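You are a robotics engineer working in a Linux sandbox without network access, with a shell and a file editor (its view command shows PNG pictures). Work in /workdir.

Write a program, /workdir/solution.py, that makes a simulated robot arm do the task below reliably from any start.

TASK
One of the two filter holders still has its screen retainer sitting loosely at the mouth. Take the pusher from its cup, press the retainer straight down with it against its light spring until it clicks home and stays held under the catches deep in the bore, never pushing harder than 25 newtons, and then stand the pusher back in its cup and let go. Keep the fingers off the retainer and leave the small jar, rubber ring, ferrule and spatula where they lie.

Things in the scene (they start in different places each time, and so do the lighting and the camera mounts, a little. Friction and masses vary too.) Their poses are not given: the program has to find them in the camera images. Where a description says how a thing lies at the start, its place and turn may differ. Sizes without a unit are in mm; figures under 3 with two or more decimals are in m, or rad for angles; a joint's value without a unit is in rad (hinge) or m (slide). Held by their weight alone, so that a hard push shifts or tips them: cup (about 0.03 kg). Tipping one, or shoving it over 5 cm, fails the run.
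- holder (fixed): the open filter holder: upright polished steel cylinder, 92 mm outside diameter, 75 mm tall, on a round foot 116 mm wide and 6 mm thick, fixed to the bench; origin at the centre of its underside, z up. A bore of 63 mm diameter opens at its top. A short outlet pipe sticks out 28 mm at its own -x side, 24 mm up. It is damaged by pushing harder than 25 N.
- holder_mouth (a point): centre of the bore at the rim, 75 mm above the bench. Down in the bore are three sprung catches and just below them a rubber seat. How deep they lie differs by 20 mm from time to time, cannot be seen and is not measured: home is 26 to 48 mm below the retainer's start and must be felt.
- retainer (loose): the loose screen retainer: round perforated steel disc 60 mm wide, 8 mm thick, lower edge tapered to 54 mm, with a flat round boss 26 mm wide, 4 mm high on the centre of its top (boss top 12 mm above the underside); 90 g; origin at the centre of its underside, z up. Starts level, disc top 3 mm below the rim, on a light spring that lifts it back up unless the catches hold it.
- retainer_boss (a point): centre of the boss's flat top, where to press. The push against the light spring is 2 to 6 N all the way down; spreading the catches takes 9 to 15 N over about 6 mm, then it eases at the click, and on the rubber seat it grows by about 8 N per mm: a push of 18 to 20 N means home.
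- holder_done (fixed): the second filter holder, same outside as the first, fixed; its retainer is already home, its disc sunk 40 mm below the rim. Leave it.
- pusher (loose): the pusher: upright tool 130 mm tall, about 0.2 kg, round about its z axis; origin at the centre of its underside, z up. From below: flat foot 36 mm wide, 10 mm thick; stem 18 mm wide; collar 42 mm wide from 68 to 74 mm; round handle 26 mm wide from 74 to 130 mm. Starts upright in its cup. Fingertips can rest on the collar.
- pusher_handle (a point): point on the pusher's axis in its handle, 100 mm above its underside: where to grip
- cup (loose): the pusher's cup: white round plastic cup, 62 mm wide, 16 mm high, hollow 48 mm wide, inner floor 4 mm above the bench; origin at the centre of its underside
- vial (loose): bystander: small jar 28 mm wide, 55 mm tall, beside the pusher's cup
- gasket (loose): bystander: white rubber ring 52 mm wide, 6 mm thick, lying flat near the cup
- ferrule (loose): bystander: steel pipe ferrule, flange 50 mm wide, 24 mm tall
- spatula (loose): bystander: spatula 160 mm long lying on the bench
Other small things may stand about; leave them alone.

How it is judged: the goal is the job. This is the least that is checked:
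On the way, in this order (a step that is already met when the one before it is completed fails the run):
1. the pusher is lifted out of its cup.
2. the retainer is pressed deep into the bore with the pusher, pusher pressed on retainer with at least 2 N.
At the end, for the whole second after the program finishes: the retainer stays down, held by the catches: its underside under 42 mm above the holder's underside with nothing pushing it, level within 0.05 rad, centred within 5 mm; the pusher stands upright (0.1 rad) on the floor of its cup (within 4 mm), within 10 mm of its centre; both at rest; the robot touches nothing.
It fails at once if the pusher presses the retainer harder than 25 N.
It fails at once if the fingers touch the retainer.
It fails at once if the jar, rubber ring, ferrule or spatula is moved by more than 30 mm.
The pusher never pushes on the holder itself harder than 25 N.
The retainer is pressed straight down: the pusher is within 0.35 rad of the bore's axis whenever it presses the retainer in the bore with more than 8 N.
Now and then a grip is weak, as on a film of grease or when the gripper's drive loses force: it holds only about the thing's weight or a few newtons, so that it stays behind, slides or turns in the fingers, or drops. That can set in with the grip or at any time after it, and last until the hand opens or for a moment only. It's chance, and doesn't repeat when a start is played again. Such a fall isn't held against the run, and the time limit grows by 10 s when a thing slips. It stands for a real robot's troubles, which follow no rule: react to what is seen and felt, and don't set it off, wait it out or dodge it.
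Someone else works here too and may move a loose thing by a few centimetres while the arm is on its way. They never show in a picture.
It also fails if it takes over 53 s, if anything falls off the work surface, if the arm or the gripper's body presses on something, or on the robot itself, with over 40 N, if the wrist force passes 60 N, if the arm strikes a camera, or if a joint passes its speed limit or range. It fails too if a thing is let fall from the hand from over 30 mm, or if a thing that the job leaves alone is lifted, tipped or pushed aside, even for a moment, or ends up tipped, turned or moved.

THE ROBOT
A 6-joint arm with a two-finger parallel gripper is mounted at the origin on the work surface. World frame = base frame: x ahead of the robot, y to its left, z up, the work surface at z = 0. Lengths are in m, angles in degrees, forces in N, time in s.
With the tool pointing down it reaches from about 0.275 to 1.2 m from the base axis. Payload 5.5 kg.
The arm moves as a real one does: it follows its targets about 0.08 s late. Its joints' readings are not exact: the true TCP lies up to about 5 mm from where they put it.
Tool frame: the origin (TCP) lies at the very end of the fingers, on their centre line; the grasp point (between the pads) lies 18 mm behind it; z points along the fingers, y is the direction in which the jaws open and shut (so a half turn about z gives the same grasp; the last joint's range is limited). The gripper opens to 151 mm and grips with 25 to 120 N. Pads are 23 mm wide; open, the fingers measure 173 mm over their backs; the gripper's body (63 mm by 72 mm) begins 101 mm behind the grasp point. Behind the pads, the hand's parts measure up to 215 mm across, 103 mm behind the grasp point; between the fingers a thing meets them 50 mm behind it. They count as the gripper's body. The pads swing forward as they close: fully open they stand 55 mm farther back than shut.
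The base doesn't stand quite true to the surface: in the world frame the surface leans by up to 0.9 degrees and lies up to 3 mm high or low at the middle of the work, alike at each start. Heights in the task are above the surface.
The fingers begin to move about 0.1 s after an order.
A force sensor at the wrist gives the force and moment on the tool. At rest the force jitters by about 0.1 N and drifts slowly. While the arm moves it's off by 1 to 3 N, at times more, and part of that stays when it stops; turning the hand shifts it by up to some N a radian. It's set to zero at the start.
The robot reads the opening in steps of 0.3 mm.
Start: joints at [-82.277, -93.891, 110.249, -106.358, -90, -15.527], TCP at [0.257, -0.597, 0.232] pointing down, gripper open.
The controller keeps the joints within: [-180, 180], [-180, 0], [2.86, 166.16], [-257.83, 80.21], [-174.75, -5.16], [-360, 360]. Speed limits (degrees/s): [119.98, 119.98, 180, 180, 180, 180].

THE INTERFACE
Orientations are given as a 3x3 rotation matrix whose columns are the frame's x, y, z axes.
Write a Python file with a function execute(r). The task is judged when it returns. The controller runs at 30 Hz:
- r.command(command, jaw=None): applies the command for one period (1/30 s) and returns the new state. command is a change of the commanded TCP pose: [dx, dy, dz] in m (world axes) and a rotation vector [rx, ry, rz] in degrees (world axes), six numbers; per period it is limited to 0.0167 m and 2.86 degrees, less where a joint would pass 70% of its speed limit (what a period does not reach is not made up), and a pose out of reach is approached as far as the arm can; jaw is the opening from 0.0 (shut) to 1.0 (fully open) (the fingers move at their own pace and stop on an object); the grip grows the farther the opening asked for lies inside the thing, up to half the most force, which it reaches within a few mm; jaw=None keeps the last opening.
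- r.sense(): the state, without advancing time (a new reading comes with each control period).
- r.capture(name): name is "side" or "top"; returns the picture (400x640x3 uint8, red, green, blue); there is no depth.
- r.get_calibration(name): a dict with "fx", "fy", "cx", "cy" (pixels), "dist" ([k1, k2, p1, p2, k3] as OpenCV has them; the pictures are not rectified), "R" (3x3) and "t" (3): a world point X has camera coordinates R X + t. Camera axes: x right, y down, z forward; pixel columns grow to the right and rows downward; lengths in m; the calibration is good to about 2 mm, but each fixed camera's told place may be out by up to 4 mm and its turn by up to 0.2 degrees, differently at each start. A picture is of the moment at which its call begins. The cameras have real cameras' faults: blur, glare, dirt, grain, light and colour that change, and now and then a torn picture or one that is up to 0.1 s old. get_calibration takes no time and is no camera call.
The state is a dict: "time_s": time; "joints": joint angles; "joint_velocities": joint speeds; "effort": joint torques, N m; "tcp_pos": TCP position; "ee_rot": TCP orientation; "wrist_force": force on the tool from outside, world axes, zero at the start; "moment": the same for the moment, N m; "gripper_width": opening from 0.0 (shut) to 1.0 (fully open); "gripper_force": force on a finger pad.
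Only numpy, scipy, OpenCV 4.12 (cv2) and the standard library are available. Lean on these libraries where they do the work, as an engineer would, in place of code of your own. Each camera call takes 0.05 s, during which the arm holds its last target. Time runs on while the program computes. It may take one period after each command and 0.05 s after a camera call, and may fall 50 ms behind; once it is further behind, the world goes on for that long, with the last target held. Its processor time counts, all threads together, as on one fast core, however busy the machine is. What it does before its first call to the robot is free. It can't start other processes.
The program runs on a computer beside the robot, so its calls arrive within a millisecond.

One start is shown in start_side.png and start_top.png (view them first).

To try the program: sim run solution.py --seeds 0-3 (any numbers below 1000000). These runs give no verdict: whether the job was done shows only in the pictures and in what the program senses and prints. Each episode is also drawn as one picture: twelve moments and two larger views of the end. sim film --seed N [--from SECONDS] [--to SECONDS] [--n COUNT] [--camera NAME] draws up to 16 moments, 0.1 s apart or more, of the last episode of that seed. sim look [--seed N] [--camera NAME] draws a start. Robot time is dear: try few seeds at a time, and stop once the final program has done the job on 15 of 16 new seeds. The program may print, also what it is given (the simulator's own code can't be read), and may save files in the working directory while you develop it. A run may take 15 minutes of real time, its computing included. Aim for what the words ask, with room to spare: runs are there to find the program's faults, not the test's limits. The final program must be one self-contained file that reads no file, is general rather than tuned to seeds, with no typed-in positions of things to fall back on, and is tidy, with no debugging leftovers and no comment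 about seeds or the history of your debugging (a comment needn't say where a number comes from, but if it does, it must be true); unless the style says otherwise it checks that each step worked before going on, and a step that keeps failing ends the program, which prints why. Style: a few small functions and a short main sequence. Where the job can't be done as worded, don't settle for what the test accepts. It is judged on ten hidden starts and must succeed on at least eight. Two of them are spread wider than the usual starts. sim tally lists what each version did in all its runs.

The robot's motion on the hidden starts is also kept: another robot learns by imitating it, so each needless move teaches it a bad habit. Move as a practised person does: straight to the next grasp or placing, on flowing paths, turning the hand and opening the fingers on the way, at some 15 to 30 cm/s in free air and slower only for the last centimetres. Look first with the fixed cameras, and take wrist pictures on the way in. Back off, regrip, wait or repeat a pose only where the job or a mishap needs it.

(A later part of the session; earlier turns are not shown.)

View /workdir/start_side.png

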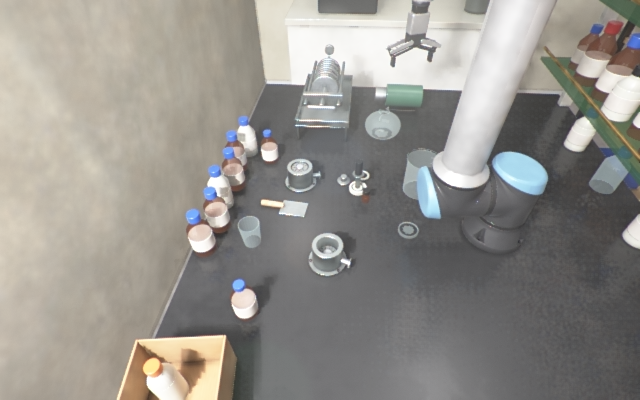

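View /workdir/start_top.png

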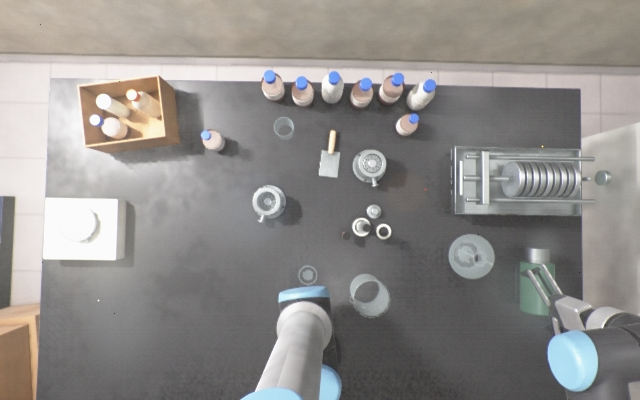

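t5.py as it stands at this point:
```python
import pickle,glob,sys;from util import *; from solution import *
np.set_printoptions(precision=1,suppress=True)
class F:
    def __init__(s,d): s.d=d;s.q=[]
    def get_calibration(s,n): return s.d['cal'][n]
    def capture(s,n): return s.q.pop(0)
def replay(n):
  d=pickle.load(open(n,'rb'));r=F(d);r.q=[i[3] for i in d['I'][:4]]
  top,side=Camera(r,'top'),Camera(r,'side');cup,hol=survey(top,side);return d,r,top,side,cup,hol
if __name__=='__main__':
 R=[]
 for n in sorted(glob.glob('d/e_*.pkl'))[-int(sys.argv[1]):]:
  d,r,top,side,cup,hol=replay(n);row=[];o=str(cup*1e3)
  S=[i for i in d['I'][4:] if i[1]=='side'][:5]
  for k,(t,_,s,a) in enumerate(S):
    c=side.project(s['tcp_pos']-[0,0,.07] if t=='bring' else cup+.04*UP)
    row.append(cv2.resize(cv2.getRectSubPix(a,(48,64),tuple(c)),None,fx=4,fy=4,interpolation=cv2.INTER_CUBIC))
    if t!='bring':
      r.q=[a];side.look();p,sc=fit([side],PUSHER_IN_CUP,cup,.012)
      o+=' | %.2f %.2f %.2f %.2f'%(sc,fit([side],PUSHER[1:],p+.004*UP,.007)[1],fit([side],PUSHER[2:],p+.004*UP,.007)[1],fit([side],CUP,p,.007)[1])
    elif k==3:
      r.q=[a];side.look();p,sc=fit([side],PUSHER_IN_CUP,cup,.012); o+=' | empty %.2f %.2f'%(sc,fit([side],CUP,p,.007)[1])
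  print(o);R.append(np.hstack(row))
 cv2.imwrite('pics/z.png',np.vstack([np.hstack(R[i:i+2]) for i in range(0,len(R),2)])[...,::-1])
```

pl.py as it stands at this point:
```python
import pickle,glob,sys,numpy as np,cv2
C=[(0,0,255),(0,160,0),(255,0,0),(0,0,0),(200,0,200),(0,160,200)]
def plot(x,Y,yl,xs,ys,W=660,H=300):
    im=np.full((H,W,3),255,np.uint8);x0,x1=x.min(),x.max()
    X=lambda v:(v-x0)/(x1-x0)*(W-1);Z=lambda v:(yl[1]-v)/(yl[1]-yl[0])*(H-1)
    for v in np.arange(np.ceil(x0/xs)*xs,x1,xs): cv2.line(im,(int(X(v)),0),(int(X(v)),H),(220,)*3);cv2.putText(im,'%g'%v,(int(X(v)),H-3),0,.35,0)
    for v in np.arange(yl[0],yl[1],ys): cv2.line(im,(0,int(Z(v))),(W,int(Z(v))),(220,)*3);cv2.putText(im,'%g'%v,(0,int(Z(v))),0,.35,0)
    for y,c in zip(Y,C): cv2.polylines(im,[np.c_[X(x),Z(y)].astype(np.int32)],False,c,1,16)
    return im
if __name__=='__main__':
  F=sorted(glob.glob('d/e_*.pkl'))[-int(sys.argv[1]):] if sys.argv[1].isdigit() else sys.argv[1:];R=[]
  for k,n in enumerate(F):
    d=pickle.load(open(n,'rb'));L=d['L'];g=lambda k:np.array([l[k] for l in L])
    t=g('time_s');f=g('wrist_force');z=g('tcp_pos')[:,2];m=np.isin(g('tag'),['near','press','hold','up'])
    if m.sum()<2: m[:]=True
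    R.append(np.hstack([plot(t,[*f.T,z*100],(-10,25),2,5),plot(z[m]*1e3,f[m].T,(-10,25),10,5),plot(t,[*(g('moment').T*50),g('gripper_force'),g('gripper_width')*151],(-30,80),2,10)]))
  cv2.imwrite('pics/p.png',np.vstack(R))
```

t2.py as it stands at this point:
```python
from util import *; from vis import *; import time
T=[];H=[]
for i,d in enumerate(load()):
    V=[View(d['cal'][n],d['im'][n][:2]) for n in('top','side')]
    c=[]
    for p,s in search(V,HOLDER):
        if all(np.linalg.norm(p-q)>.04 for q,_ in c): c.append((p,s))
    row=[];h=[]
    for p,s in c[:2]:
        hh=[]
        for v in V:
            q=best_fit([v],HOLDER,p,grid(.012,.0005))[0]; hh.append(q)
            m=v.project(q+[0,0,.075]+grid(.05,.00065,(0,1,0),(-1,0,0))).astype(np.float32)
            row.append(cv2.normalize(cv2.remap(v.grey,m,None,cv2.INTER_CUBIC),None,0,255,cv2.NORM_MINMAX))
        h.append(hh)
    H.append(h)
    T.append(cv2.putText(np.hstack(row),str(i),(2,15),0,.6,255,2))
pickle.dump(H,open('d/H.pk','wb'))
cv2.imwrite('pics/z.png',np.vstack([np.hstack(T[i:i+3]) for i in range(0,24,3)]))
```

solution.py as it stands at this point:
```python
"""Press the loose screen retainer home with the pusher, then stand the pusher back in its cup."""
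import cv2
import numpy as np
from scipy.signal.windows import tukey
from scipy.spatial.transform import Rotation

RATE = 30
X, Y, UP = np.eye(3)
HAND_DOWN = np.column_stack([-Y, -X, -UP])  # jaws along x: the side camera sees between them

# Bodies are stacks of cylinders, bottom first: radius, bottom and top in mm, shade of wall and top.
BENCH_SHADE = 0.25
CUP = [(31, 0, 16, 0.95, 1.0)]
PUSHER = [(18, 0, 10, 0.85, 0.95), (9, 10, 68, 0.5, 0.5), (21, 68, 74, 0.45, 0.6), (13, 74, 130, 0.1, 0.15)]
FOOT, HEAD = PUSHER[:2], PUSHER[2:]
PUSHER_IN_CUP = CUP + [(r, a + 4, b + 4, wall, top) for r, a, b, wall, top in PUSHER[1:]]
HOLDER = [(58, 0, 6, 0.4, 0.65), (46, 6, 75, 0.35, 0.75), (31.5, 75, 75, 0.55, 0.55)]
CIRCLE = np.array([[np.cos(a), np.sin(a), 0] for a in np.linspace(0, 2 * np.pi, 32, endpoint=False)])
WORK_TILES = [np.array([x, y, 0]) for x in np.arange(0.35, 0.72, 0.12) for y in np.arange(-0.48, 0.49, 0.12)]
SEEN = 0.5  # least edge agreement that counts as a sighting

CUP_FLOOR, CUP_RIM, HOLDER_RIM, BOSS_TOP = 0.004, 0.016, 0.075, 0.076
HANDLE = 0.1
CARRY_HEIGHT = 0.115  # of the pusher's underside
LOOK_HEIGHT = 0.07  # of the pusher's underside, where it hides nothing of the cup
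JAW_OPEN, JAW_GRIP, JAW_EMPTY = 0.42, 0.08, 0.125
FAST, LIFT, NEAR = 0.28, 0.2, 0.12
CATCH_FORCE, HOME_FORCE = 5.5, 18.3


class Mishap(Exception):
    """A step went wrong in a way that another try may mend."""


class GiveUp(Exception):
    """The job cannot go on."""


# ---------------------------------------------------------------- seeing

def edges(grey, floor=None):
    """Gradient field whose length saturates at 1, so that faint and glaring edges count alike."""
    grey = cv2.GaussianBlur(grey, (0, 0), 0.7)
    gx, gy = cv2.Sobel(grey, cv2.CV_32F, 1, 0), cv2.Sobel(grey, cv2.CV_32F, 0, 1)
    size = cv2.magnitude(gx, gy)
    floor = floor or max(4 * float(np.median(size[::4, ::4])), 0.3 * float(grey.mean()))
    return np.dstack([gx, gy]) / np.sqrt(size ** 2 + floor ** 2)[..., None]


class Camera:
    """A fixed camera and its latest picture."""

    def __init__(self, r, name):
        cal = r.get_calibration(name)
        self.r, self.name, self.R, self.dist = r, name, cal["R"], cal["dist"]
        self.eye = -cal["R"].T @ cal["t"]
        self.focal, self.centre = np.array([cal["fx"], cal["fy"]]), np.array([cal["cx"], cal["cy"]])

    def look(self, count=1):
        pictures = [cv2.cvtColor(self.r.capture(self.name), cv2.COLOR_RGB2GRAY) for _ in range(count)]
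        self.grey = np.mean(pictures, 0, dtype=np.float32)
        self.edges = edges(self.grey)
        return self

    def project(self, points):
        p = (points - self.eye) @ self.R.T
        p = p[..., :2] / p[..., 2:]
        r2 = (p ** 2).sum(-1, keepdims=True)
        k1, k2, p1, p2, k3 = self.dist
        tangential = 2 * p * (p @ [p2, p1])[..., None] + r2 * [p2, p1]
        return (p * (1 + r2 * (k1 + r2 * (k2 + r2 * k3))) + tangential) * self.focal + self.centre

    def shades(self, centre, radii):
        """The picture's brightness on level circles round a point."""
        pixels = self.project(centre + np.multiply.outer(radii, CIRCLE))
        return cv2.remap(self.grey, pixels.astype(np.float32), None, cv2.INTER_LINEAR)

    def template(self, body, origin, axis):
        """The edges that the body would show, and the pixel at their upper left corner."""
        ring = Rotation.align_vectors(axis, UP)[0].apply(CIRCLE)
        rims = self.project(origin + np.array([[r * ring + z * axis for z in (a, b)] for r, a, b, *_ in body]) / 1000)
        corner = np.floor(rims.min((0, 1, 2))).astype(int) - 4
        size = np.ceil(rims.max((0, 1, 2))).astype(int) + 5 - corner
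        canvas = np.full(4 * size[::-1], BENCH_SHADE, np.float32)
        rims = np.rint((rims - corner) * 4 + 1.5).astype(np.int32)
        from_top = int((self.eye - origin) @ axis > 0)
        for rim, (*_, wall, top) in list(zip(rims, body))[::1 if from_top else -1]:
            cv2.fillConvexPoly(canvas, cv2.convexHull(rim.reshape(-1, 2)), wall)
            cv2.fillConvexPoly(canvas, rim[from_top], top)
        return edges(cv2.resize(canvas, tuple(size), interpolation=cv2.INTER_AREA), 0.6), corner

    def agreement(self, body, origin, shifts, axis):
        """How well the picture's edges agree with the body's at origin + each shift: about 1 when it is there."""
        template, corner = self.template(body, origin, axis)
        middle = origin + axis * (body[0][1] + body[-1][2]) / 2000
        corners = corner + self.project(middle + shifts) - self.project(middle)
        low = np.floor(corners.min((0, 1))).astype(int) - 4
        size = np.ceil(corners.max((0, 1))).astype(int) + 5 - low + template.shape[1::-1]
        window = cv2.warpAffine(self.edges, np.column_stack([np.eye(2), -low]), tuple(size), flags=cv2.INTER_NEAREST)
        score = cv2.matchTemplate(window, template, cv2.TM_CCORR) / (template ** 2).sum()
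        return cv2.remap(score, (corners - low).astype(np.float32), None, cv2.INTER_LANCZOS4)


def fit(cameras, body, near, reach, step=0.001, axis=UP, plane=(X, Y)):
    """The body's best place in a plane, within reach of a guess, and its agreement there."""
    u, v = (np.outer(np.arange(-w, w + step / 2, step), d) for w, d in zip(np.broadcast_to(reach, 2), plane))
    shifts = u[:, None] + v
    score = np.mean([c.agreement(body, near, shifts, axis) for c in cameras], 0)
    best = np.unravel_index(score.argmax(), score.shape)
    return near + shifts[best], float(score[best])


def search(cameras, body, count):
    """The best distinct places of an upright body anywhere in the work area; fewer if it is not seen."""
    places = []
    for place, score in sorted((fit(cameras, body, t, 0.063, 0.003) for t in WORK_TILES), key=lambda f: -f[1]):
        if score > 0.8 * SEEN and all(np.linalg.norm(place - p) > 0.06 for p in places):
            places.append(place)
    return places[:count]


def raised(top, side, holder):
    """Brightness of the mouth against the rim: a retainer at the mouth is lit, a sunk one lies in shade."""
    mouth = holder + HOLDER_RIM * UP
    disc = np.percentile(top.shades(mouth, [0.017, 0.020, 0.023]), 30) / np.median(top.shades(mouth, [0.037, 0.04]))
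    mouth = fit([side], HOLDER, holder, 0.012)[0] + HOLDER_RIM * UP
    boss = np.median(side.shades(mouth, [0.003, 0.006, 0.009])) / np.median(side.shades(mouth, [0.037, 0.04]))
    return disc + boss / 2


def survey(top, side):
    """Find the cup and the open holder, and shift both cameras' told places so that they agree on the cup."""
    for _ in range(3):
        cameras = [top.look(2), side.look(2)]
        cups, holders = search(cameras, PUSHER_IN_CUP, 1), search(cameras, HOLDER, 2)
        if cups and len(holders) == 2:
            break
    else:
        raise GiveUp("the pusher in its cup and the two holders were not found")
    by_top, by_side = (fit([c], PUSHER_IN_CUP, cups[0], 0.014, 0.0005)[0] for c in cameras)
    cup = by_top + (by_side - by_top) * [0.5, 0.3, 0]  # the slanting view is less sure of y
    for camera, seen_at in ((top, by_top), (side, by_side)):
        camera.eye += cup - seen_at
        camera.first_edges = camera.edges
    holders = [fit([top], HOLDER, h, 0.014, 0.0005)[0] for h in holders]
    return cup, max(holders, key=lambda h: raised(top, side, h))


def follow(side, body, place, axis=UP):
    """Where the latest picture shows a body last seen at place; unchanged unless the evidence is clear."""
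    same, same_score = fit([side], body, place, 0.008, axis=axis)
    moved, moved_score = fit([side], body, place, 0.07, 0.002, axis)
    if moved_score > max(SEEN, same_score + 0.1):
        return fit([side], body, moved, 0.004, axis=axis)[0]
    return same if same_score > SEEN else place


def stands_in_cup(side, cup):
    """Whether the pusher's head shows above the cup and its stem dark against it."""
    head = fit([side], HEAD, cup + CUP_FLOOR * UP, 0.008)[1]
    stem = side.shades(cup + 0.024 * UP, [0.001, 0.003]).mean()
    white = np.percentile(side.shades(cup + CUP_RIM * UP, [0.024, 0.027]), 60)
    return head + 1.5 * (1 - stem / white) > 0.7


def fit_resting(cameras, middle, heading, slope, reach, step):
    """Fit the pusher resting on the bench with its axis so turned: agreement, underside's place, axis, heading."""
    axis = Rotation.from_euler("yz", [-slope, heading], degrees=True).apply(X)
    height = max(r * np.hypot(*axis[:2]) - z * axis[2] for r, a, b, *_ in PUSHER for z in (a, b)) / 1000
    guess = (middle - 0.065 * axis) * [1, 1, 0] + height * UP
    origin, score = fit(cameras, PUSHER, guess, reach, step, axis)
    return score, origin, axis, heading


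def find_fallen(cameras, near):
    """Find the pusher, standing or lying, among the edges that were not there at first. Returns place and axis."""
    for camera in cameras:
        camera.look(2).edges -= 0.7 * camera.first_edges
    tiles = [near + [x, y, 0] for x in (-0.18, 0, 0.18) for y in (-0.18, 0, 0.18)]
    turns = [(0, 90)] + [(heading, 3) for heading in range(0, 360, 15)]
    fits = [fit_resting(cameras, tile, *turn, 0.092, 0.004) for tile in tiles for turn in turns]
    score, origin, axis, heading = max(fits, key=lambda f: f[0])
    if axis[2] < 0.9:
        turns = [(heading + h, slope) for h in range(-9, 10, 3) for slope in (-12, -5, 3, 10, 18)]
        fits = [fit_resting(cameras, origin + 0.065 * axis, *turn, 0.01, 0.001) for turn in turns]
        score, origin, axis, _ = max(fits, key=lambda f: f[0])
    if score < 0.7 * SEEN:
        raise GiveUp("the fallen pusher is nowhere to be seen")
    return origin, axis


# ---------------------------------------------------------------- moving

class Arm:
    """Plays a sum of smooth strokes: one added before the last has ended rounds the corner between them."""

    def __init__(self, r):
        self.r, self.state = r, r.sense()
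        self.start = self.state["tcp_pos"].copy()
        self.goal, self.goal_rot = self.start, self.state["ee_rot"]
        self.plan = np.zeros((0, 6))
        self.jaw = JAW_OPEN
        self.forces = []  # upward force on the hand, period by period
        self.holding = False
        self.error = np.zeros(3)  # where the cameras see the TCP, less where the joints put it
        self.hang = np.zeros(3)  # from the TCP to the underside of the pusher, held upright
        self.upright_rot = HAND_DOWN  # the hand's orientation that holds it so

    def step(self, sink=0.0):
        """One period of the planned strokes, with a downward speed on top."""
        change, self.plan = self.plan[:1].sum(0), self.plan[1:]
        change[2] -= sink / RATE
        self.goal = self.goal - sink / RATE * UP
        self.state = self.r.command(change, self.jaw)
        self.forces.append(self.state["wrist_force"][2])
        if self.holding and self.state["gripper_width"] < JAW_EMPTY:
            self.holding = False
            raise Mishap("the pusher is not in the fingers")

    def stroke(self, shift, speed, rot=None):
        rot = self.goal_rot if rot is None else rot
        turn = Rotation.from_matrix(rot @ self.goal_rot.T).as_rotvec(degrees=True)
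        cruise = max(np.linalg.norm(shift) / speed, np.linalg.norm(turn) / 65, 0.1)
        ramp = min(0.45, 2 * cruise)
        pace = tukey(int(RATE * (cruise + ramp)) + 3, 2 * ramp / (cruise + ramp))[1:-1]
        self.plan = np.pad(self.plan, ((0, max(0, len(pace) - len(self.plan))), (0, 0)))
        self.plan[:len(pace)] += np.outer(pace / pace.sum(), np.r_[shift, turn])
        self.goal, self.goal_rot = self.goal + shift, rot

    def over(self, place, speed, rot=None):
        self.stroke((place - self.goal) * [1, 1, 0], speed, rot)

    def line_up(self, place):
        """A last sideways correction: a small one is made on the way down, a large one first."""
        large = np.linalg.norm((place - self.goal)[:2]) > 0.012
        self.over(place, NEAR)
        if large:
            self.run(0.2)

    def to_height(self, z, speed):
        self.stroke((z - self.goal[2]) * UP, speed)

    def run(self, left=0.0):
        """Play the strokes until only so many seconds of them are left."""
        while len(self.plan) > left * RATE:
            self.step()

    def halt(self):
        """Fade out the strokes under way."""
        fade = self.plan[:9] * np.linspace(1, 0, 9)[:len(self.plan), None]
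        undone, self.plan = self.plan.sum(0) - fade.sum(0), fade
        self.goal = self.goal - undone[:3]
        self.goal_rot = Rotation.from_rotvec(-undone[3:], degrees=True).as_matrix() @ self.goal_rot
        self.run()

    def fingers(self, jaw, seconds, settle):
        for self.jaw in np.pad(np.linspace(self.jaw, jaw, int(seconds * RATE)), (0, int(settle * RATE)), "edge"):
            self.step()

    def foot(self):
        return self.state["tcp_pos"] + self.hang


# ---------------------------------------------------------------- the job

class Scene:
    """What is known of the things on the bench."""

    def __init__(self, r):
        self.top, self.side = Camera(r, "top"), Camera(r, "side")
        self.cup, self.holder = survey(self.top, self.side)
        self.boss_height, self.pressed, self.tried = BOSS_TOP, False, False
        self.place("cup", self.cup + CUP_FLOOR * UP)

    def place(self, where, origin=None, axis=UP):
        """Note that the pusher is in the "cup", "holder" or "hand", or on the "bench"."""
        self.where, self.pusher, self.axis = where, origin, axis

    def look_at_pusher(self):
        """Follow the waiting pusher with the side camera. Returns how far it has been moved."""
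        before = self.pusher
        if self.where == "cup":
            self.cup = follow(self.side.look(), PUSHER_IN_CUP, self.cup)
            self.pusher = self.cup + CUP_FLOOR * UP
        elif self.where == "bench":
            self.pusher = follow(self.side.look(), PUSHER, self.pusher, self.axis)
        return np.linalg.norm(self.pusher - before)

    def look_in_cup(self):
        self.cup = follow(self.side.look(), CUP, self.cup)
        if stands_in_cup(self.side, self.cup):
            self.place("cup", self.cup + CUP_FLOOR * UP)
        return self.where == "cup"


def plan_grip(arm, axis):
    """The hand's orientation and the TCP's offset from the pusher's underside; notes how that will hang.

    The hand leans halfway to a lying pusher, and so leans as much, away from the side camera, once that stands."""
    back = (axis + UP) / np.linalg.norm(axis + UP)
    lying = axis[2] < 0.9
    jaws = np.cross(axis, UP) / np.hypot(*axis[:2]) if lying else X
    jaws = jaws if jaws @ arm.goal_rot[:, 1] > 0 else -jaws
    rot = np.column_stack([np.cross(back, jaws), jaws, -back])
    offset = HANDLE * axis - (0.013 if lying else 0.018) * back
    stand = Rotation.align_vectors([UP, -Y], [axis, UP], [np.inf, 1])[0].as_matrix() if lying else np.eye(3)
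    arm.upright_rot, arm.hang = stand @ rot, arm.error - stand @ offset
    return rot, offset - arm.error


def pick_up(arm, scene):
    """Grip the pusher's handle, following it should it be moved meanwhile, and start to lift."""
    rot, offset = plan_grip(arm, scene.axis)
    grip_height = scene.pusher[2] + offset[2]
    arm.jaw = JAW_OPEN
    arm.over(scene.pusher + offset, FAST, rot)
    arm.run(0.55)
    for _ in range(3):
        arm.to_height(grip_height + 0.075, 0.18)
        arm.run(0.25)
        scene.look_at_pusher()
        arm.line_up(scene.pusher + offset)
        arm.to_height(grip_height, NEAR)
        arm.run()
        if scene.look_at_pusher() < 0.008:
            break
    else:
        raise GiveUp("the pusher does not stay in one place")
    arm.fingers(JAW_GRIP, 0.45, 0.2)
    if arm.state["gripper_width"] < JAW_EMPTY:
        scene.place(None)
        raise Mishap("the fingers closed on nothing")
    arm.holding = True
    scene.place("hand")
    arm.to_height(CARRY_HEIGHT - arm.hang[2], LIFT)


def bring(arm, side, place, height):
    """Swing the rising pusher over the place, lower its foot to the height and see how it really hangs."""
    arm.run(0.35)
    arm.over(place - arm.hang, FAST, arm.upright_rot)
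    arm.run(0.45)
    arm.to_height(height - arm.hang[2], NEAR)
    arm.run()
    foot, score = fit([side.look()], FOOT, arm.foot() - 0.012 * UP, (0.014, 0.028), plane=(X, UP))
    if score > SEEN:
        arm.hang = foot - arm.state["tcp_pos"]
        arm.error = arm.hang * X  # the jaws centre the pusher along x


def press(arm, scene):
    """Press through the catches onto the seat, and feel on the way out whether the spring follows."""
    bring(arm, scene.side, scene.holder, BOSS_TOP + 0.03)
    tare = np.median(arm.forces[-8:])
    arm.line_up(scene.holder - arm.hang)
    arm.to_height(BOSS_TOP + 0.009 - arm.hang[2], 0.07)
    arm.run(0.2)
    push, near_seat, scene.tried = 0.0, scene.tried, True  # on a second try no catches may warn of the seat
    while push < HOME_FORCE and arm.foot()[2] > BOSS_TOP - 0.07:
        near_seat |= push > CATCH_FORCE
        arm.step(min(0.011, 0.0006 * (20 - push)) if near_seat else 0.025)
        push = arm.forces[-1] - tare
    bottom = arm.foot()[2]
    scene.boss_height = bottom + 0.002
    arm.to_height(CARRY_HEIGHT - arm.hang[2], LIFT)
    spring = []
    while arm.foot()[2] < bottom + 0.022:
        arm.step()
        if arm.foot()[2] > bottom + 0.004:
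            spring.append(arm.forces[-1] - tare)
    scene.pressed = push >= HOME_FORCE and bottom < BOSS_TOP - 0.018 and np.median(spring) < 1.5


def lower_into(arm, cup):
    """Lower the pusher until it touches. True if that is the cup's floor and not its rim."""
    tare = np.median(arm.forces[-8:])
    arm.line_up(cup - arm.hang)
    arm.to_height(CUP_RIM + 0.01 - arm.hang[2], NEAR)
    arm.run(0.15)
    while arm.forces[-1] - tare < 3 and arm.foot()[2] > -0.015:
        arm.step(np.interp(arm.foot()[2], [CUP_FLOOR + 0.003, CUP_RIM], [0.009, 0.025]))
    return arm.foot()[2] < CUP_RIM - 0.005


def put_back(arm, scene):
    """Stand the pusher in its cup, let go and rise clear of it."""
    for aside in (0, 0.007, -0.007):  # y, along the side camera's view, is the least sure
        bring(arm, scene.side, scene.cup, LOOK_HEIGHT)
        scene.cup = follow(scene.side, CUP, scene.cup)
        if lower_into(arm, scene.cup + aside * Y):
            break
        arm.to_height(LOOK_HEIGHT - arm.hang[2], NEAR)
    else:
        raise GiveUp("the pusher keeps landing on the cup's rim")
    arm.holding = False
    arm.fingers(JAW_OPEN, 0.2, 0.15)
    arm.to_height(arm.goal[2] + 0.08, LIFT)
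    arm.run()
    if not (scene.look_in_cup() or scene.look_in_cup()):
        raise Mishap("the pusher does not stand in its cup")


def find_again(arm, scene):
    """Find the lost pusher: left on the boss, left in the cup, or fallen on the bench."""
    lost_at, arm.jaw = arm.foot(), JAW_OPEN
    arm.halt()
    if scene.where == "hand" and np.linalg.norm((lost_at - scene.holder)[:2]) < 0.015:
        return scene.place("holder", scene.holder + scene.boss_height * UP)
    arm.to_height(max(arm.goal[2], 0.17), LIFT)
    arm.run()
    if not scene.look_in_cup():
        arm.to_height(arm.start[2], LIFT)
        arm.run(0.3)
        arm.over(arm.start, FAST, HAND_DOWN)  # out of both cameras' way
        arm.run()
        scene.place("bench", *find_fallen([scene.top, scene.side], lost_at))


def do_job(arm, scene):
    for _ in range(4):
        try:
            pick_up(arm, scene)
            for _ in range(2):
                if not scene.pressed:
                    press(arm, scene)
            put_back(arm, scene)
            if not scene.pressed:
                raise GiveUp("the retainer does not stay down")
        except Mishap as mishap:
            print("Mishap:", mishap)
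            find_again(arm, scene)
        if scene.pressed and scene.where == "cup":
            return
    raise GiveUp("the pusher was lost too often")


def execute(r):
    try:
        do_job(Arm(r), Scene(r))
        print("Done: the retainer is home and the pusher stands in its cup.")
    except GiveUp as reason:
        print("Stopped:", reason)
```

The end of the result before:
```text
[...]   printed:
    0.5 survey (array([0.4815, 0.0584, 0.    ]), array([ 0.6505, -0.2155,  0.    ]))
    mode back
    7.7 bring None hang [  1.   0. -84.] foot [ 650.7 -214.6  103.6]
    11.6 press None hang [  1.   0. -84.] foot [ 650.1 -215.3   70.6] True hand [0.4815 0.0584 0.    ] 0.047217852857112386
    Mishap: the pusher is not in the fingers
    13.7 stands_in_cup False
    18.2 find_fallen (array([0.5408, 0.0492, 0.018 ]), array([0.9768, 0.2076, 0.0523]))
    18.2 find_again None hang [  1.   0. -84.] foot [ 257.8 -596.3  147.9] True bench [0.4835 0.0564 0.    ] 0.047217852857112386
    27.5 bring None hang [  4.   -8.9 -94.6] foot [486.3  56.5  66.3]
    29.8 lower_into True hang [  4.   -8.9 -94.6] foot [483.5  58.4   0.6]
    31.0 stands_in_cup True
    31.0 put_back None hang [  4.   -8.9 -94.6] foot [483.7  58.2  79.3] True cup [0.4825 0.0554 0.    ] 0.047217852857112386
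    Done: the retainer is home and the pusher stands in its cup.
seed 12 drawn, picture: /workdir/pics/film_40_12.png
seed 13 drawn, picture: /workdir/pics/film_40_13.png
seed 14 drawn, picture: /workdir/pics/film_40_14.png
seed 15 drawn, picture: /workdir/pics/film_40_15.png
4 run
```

```bash
cd /workdir; cat > t7.py <<'E'
from t5 import *
R=[]
for n in sorted(glob.glob('d/e_*.pkl'))[-int(sys.argv[1]):]:
  d,r,top,side,cup,hol=replay(n);row=[];print(n,cup)
  I=d['I']; k=[i for i,x in enumerate(I) if x[0]=='find_fallen']
  if not k: continue
  k=k[0]
  c=(cup+hol)/2
  for cam,im in((top,I[k][3]),(side,I[k+2][3])):
    row.append(cv2.resize(cv2.getRectSubPix(im,(150,110),tuple(cam.project(c))),None,fx=3,fy=3,interpolation=cv2.INTER_CUBIC))
  S=[x for x in I[k+4:] if x[1]=='side' and x[0]!='find_fallen'][:5]
  for t,_,s,a in S+[S[-1]]*(5-len(S)):
    row.append(cv2.resize(cv2.getRectSubPix(a,(42,66),tuple(side.project(s['tcp_pos']-[0,0,.05 if t=='bring' else 0]))),None,fx=5,fy=5,interpolation=cv2.INTER_CUBIC))
  R.append(np.hstack(row))
cv2.imwrite('pics/z.png',np.vstack(R)[...,::-1])
E
python3 t7.py 4; python3 pl.py 4
```

View /workdir/pics/z.png

View /workdir/pics/p.png

View /workdir/pics/film_40_12.png

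```text
d/e_1799213779879944826.pkl [ 0.7 -0.   0. ]
d/e_1799213783568131966.pkl [ 0.5 -0.1  0. ]
d/e_1799213785231858447.pkl [0.5 0.1 0. ]
d/e_1799213814281437405.pkl [0.5 0.2 0. ]
```

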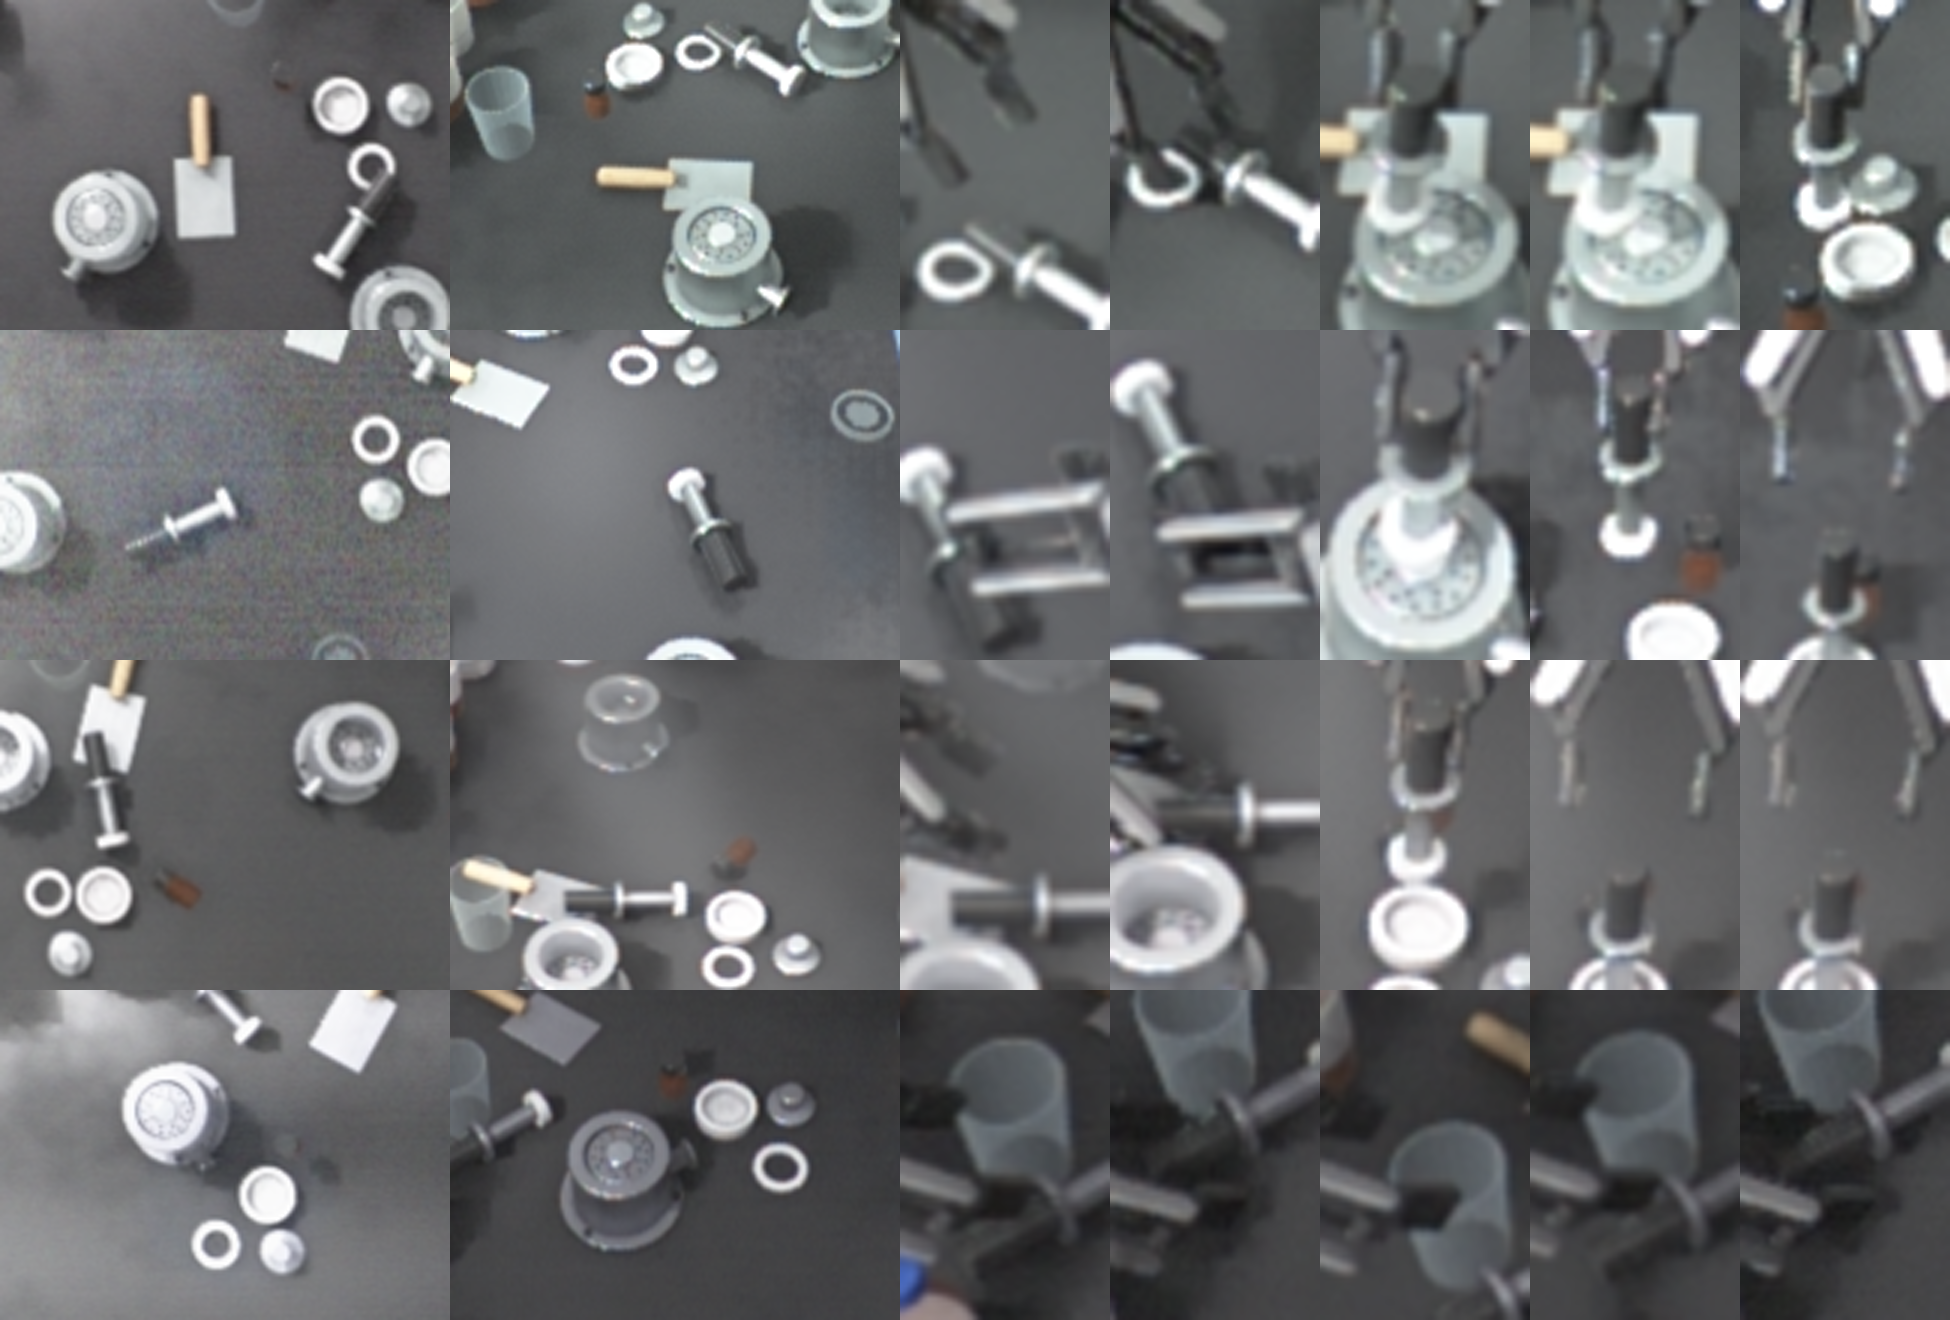

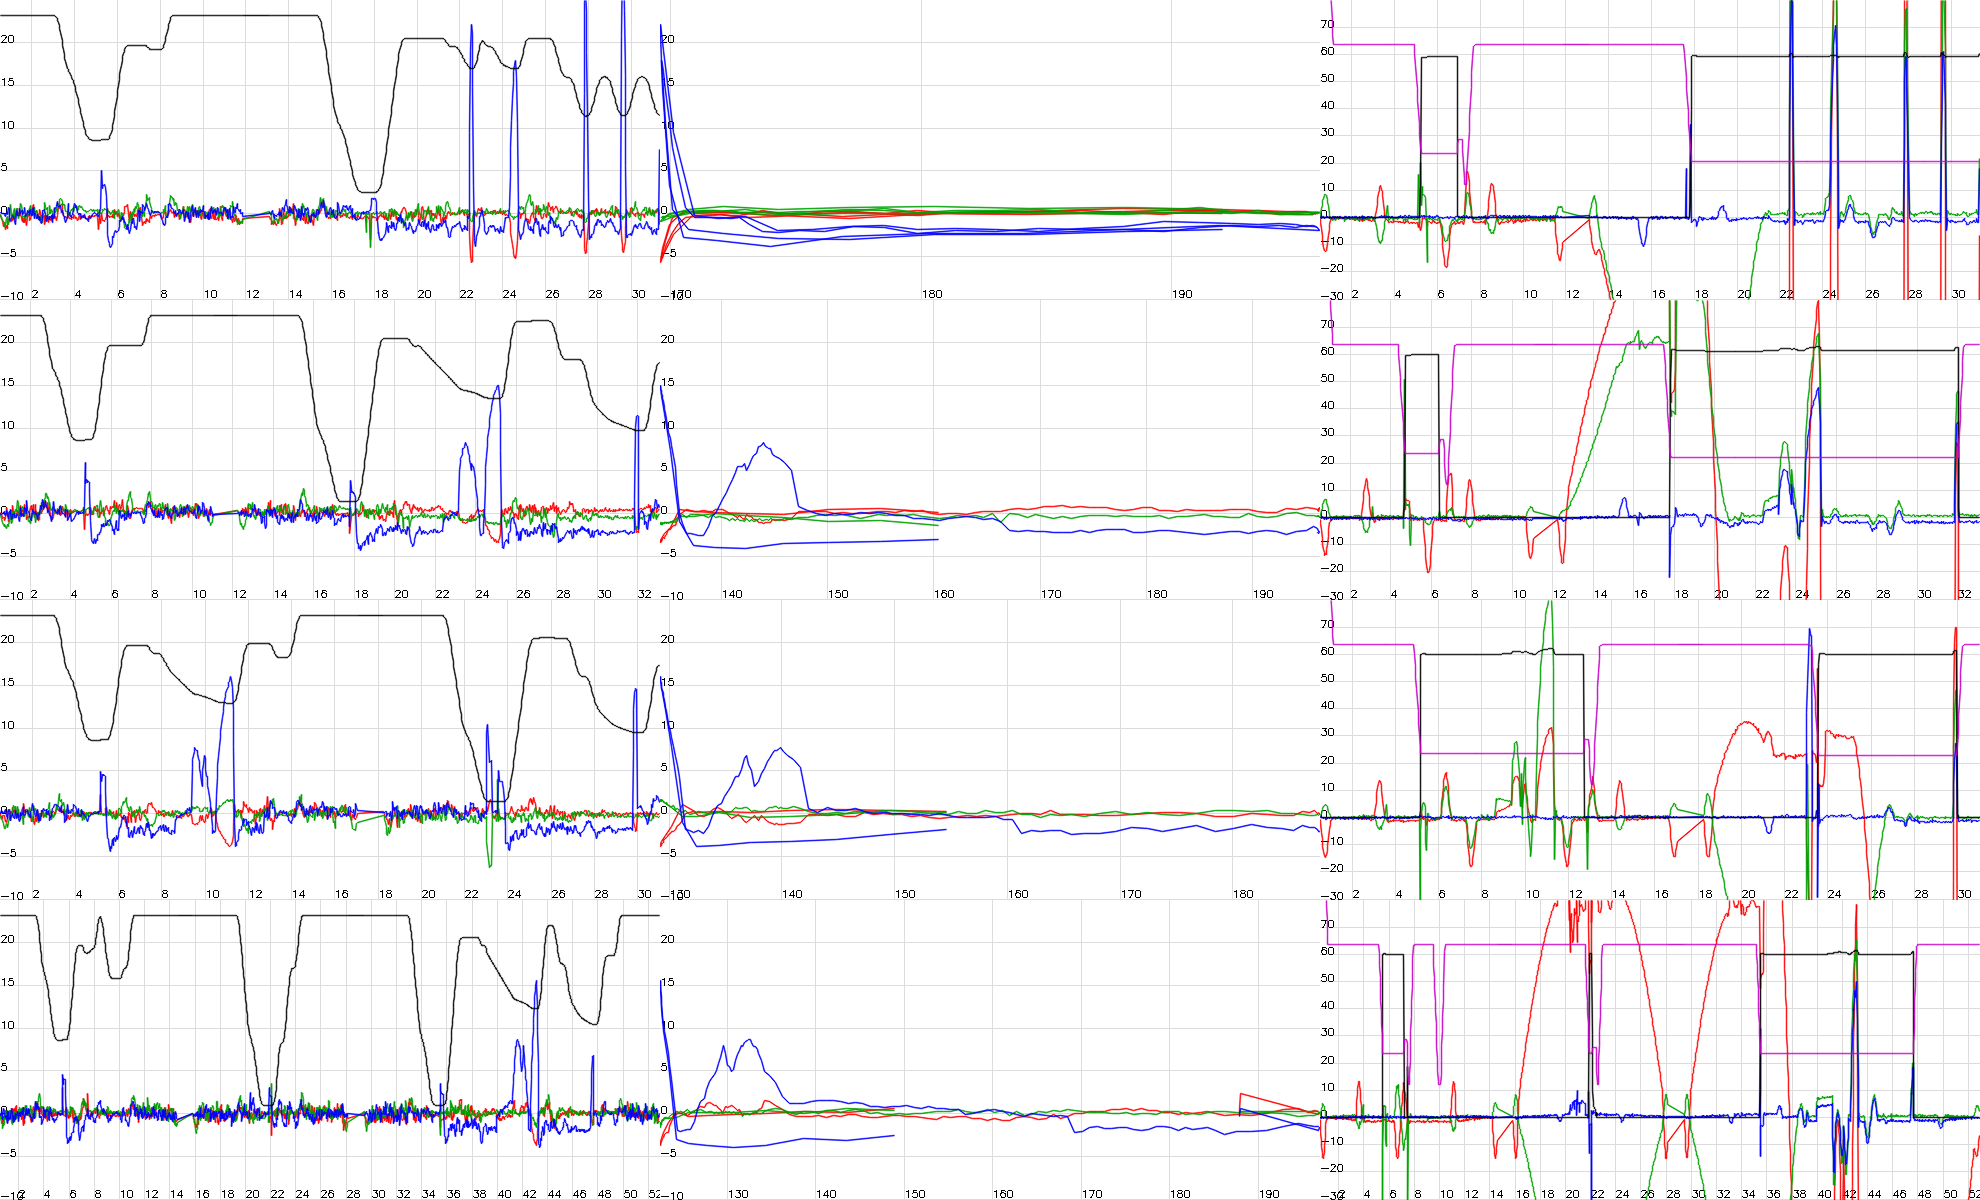

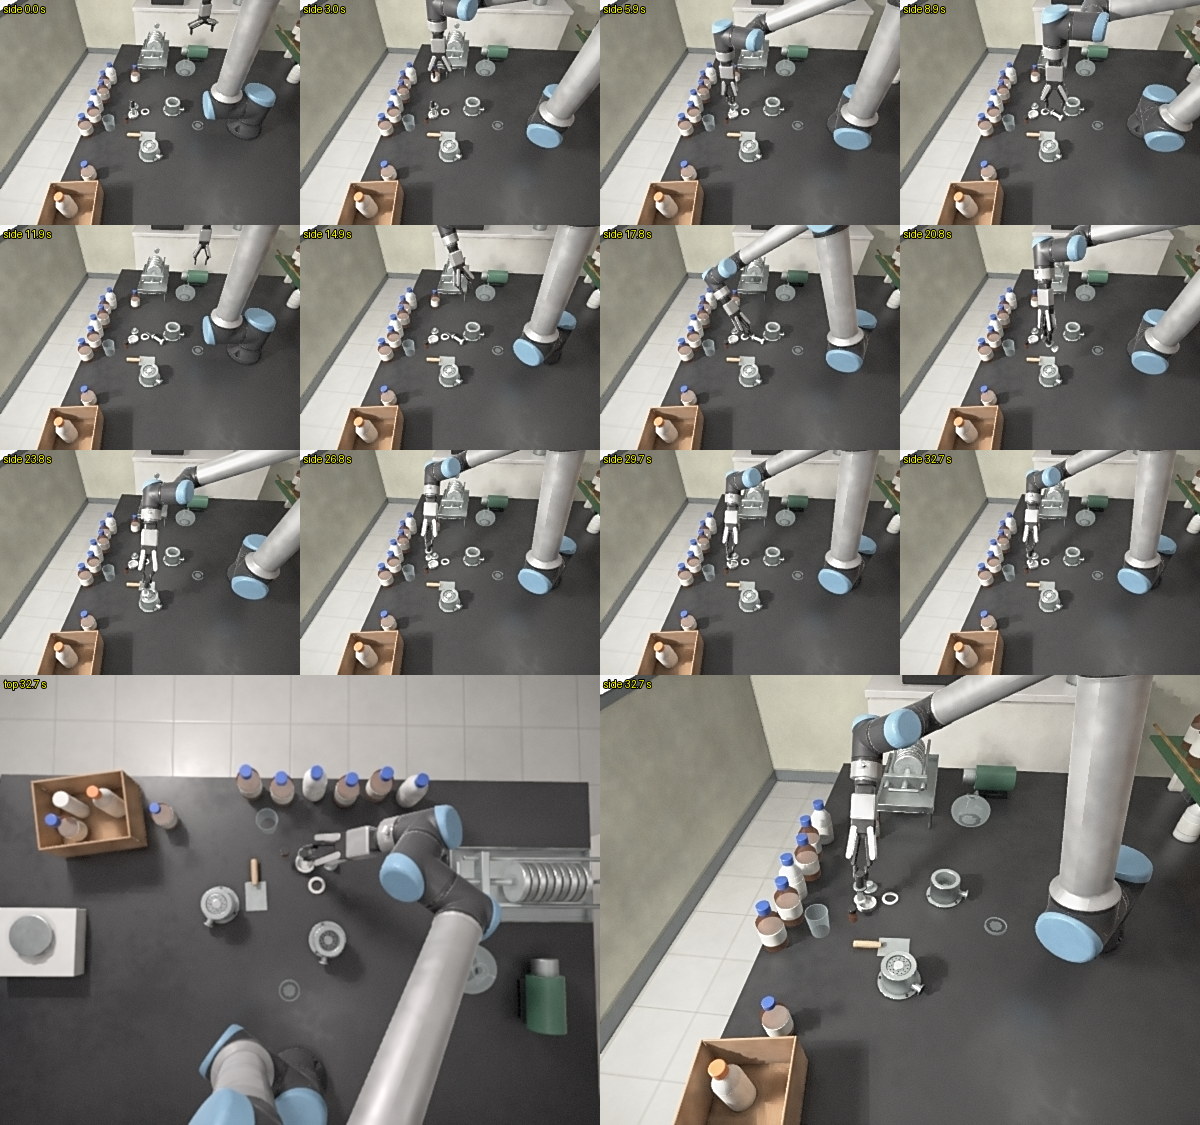

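```bash
cd /workdir; python3 - <<'E'
s=open('solution.py').read()
def rep(a,b):
    global s
    assert s.count(a)==1,a
    s=s.replace(a,b)
rep('import cv2\n','import copy\n\nimport cv2\n')
rep('''    def project(self''','''    def changes(self):
        """The same view with the edges of the first picture, and so all unmoved things, faded out."""
        view = copy.copy(self)
        view.edges = self.edges - 0.7 * self.first_edges
        return view

    def project(self''')
rep('''    moved, moved_score = fit([side], body, place, 0.07, 0.002, axis)
    if moved_score > max(SEEN, same_score + 0.1):
        return fit([side], body, moved, 0.004, axis=axis)[0]
''','''    moved, novelty = fit([side.changes()], body, place, 0.07, 0.002, axis)
    moved, moved_score = fit([side], body, moved, 0.005, axis=axis)
    if novelty > 0.8 * SEEN and moved_score > max(SEEN, same_score + 0.1):
        return moved
''')
rep(s[s.index('def fit_resting'):s.index('# ---------------------------------------------------------------- moving')],'''def fit_resting(cameras, middle, heading, slope, reach, step):
    """Fit the pusher resting on the bench with its axis so turned: agreement, underside's place, axis, heading."""
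    axis = Rotation.from_euler("yz", [-slope, heading], degrees=True).apply(X)
    height = max(r * np.hypot(*axis[:2]) - z * axis[2] for r, a, b, *_ in PUSHER for z in (a, b)) / 1000
    guess = (middle - 0.065 * axis) * [1, 1, 0] + height * UP
    origin, score = fit(cameras, PUSHER, guess, reach, step, axis)
    propped = slope not in (LYING_SLOPE, 90)  # the slope is hard to see, so an odd one needs clear evidence
    return score - 0.15 * propped, origin, axis, heading


def find_fallen(cameras, near):
    """The place and axis of the pusher, standing or lying on the bench."""
    views = [camera.look(2).changes() for camera in cameras]
    tiles = [near + [x, y, 0] for x in (-0.18, 0, 0.18) for y in (-0.18, 0, 0.18)]
    turns = [(0, 90)] + [(heading, LYING_SLOPE) for heading in range(0, 360, 15)]
    fits = [fit_resting(views, tile, *turn, 0.092, 0.004) for tile in tiles for turn in turns]
    score, origin, axis, heading = max(fits, key=lambda f: f[0])
    if axis[2] < 0.9:
        turns = [(heading + h, slope) for h in range(-10, 11, 2) for slope in (-10, LYING_SLOPE, 16)]
        fits = [fit_resting(views, origin + 0.065 * axis, *turn, 0.01, 0.001) for turn in turns]
        score, origin, axis, _ = max(fits, key=lambda f: f[0])
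    if score < 0.7 * SEEN:
        raise GiveUp("the fallen pusher is nowhere to be seen")
    return origin, axis


''')
rep('HANDLE = 0.1\n','''HANDLE = 0.1  # where to grip, above the pusher's underside
LYING_SLOPE = 3  # degrees, of the pusher lying on its foot and collar
''')
rep('''            self.pusher = follow(self.side.look(), PUSHER, self.pusher, self.axis)
''','''            seen = follow(self.side.look(), PUSHER, before, self.axis)
            self.pusher = seen if np.linalg.norm(seen - before) > 0.012 else before  # two cameras placed it better
''')
rep('''    foot, score = fit([side.look()], FOOT, arm.foot() - 0.012 * UP, (0.014, 0.028), plane=(X, UP))
    if score > SEEN:
        arm.hang = foot - arm.state["tcp_pos"]
        arm.error = arm.hang * X  # the jaws centre the pusher along x
''','''    leaning = arm.upright_rot[2, 2] > -0.99
    if leaning:  # picked off the bench, it may sit askew
        foot, score = fit([side.look()], FOOT, arm.foot(), 0.025)
    else:  # it may have slid
        foot, score = fit([side.look()], FOOT, arm.foot() - 0.012 * UP, (0.014, 0.028), plane=(X, UP))
    if score > SEEN:
        arm.hang = foot - arm.state["tcp_pos"]
        if not leaning:
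            arm.error = arm.hang * X  # the jaws centre the pusher along x
''')
open('solution.py','w').write(s)
E
cat > t8.py <<'E'
# offline: cut the cup out of recorded pictures, paste it a few cm away, and see whether follow() finds it
from t5 import *
rng=np.random.default_rng(0);bad=0;N=0;E=[]
for n in sorted(glob.glob('d/e_*.pkl'))[4:16]:
  d,r,top,side,cup,hol=replay(n)
  S=[i for i in d['I'][4:] if i[1]=='side']
  for body,im in [(PUSHER_IN_CUP,S[0][3])]+([(CUP,S[3][3])] if S[3][0]=='bring' else []):
    m=np.zeros(im.shape[:2],np.uint8)
    for rr,a,b,*_ in body: cv2.fillConvexPoly(m,cv2.convexHull(np.rint(side.project(cup+np.vstack([(rr+2)*CIRCLE+z*UP for z in(a,b)])/1e3)).astype(np.int32)),255)
    bg=im.copy();bg[cv2.dilate(m,np.ones((3,3)))>0]=np.median(im[cv2.dilate(m,np.ones((31,31)))>0],0)
    r.q=[bg];hid=np.linalg.norm(follow(side.look(),body,cup)-cup)
    if hid>.004: print('hidden ->',hid)
    for k in range(6):
      a=rng.uniform(0,6.3);dd=rng.uniform(.015,.05)*np.array([np.cos(a),np.sin(a),0])
      M=np.c_[np.eye(2),side.project(cup+dd+.016*UP)-side.project(cup+.016*UP)]
      w=cv2.warpAffine(m,M,(640,400))[...,None]/255
      r.q=[(cv2.warpAffine(im,M,(640,400))*w+bg*(1-w)).astype(np.uint8)]
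      E.append(np.linalg.norm(follow(side.look(),body,cup)-cup-dd)*1e3)
print(len(E),np.percentile(E,[50,90,97,100]),(np.array(E)>6).sum())
E
python3 t8.py
(cat solution.py wrap.txt hook.txt; echo "MODES=['out']") > dbg2.py; sim run dbg2.py --seeds 12-14 | grep -v drawn
(cat solution.py wrap.txt hook.txt; echo "MODES=['bore']") > dbg2.py; sim run dbg2.py --seeds 16 | grep -v drawn
(cat solution.py wrap.txt hook.txt; echo "MODES=['cup']") > dbg2.py; sim run dbg2.py --seeds 17 | grep -v drawn
```

```text
120 [1.1 3.4 4.9 7.4] 2
seed 12: ran (32.3 s, 1.3 s of it while the program computed)
  peaks (forces smoothed over 0.04 s; joint_speed as a share of its limit): {'wrist_N': 16.6, 'joint_speed': 0.34}
  printed:
    0.5 survey (array([ 0.6715, -0.0227,  0.    ]), array([0.5395, 0.2425, 0.    ]))
    mode out
    Mishap: the pusher is not in the fingers
    7.9 stands_in_cup False
    13.1 find_fallen (array([ 0.4871, -0.01  ,  0.018 ]), array([ 0.8279, -0.5584,  0.0523]))
    13.1 find_again None hang [  0.   0. -82.] foot [ 256.8 -596.3  149.9] False bench [ 0.6775 -0.0207  0.    ] 0.076
    21.9 bring None hang [  0.   -8.9 -90.6] foot [539.2 241.9 105.7]
    26.0 press None hang [  0.   -8.9 -90.6] foot [539.2 242.5  69. ] True hand [ 0.6775 -0.0207  0.    ] 0.04398197246698041
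    28.0 bring None hang [ 10.   -1.9 -90.6] foot [687.3 -13.7  70.2]
    29.6 lower_into True hang [ 10.   -1.9 -90.6] foot [674.4 -22.7  10. ]
    30.9 stands_in_cup True
    30.9 put_back None hang [ 10.   -1.9 -90.6] foot [674.7 -22.9  88.5] True cup [ 0.6745 -0.0227  0.    ] 0.04398197246698041
    Done: the retainer is home and the pusher stands in its cup.
seed 13: ran (34.97 s, 1.28 s of it while the program computed)
  peaks (forces smoothed over 0.04 s; joint_speed as a share of its limit): {'wrist_N': 25.79, 'joint_speed': 0.7}
  printed:
    0.5 survey (array([ 0.4958, -0.0871,  0.    ]), array([0.436, 0.396, 0.   ]))
    mode out
    Mishap: the pusher is not in the fingers
    7.4 stands_in_cup False
    12.3 find_fallen (array([0.4614, 0.1491, 0.018 ]), array([-0.587 ,  0.8079,  0.0523]))
    12.3 find_again None hang [  0.   0. -82.] foot [ 256.8 -596.2  149.9] False bench [ 0.5278 -0.1071  0.    ] 0.076
    21.1 bring None hang [  0.    0.1 -90.6] foot [435.5 404.2 105.4]
    25.2 press None hang [  0.    0.1 -90.6] foot [435.7 395.9  70. ] True hand [ 0.5278 -0.1071  0.    ] 0.04592162906491276
    28.1 bring None hang [  2.    0.1 -90.6] foot [ 529.6 -107.1   70.3]
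    29.7 lower_into False hang [  2.    0.1 -90.6] foot [495.7 -88.1  18.5]
    30.7 bring None hang [  2.   -0.9 -90.6] foot [495.8 -89.3  69.5]
    32.3 lower_into True hang [  2.   -0.9 -90.6] foot [495.7 -79.1   7.3]
    33.6 stands_in_cup True
    33.6 put_back None hang [  2.   -0.9 -90.6] foot [495.9 -79.4  85.9] True cup [ 0.4958 -0.0861  0.    ] 0.04592162906491276
    Done: the retainer is home and the pusher stands in its cup.
seed 14: ran (35.5 s, 1.32 s of it while the program computed)
  peaks (forces smoothed over 0.04 s; joint_speed as a share of its limit): {'wrist_N': 19.55, 'joint_speed': 0.38}
  printed:
    0.5 survey (array([0.4828, 0.1558, 0.    ]), array([0.5735, 0.2635, 0.    ]))
    mode out
    7.4 bring None hang [   1.    0. -122.] foot [573.8 262.7  65.9]
    Mishap: the pusher is not in the fingers
    7.8 find_again None hang [   1.    0. -122.] foot [573.8 263.5  70.3] False holder [0.4828 0.1558 0.    ] 0.076
    Mishap: the fingers closed on nothing
    10.4 stands_in_cup False
    15.8 find_fallen (array([0.6801, 0.1695, 0.018 ]), array([0.5292, 0.8469, 0.0523]))
    15.8 find_again None hang [  1.   0. -82.] foot [ 257.9 -596.3  149.9] False bench [0.4838 0.1548 0.    ] 0.076
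    25.1 bring None hang [  3.   -4.9 -90.6] foot [575.6 267.2 105.5]
    29.7 press None hang [  3.   -4.9 -90.6] foot [573.1 263.5  55.2] True hand [0.4838 0.1548 0.    ] 0.03475451700312515
    31.2 bring None hang [  4.   -3.9 -90.6] foot [484.5 155.8  70.3]
    32.9 lower_into True hang [  4.   -3.9 -90.6] foot [483.8 154.8   7.4]
    34.1 stands_in_cup True
    34.1 put_back None hang [  4.   -3.9 -90.6] foot [484.  154.6  86. ] True cup [0.4838 0.1558 0.    ] 0.03475451700312515
    Done: the retainer is home and the pusher stands in its cup.
3 run
seed 16: ran (18.24 s, 0.26 s of it while the program computed)
  peaks (forces smoothed over 0.04 s; joint_speed as a share of its limit): {'wrist_N': 15.98, 'joint_speed': 0.26}
  printed:
    0.5 survey (array([ 0.5543, -0.0993,  0.    ]), array([0.454, 0.178, 0.   ]))
    mode bore
    7.2 bring None hang [  1.   0. -86.] foot [455.  177.1 101.7]
    11.4 press None hang [  1.   0. -86.] foot [453.6 178.   62.8] True hand [ 0.5543 -0.0993  0.    ] 0.03810129719894509
    13.5 bring None hang [  3.   0. -83.] foot [555.9 -99.1  73.1]
    15.6 lower_into True hang [  3.   0. -83.] foot [558.1 -99.3   3.3]
    16.8 stands_in_cup True
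    16.8 put_back None hang [  3.   0. -83.] foot [558.5 -99.4  82.3] True cup [ 0.5573 -0.0993  0.    ] 0.03810129719894509
    Done: the retainer is home and the pusher stands in its cup.
1 run
seed 17: ran (21.96 s, 0.26 s of it while the program computed)
  peaks (forces smoothed over 0.04 s; joint_speed as a share of its limit): {'wrist_N': 15.91, 'joint_speed': 0.27}
  printed:
    0.5 survey (array([0.5815, 0.0365, 0.    ]), array([ 0.518, -0.248,  0.   ]))
    mode cup
    Mishap: the pusher is not in the fingers
    7.0 stands_in_cup True
    7.0 find_again None hang [  0.   0. -82.] foot [569.4 -17.8 115. ] False cup [0.5825 0.0345 0.    ] 0.076
    11.6 bring None hang [  0.   0. -80.] foot [ 518.  -246.8  107.6]
    15.5 press None hang [  0.   0. -80.] foot [ 517.6 -247.7   68.8] True hand [0.5815 0.0365 0.    ] 0.04873684024160235
    17.5 bring None hang [ -1.   0. -81.] foot [580.1  36.6  69. ]
    19.3 lower_into True hang [ -1.   0. -81.] foot [582.3  35.5   5.4]
    20.6 stands_in_cup True
    20.6 put_back None hang [ -1.   0. -81.] foot [582.8  35.4  84.4] True cup [0.5835 0.0355 0.    ] 0.04873684024160235
    Done: the retainer is home and the pusher stands in its cup.
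1 run
```

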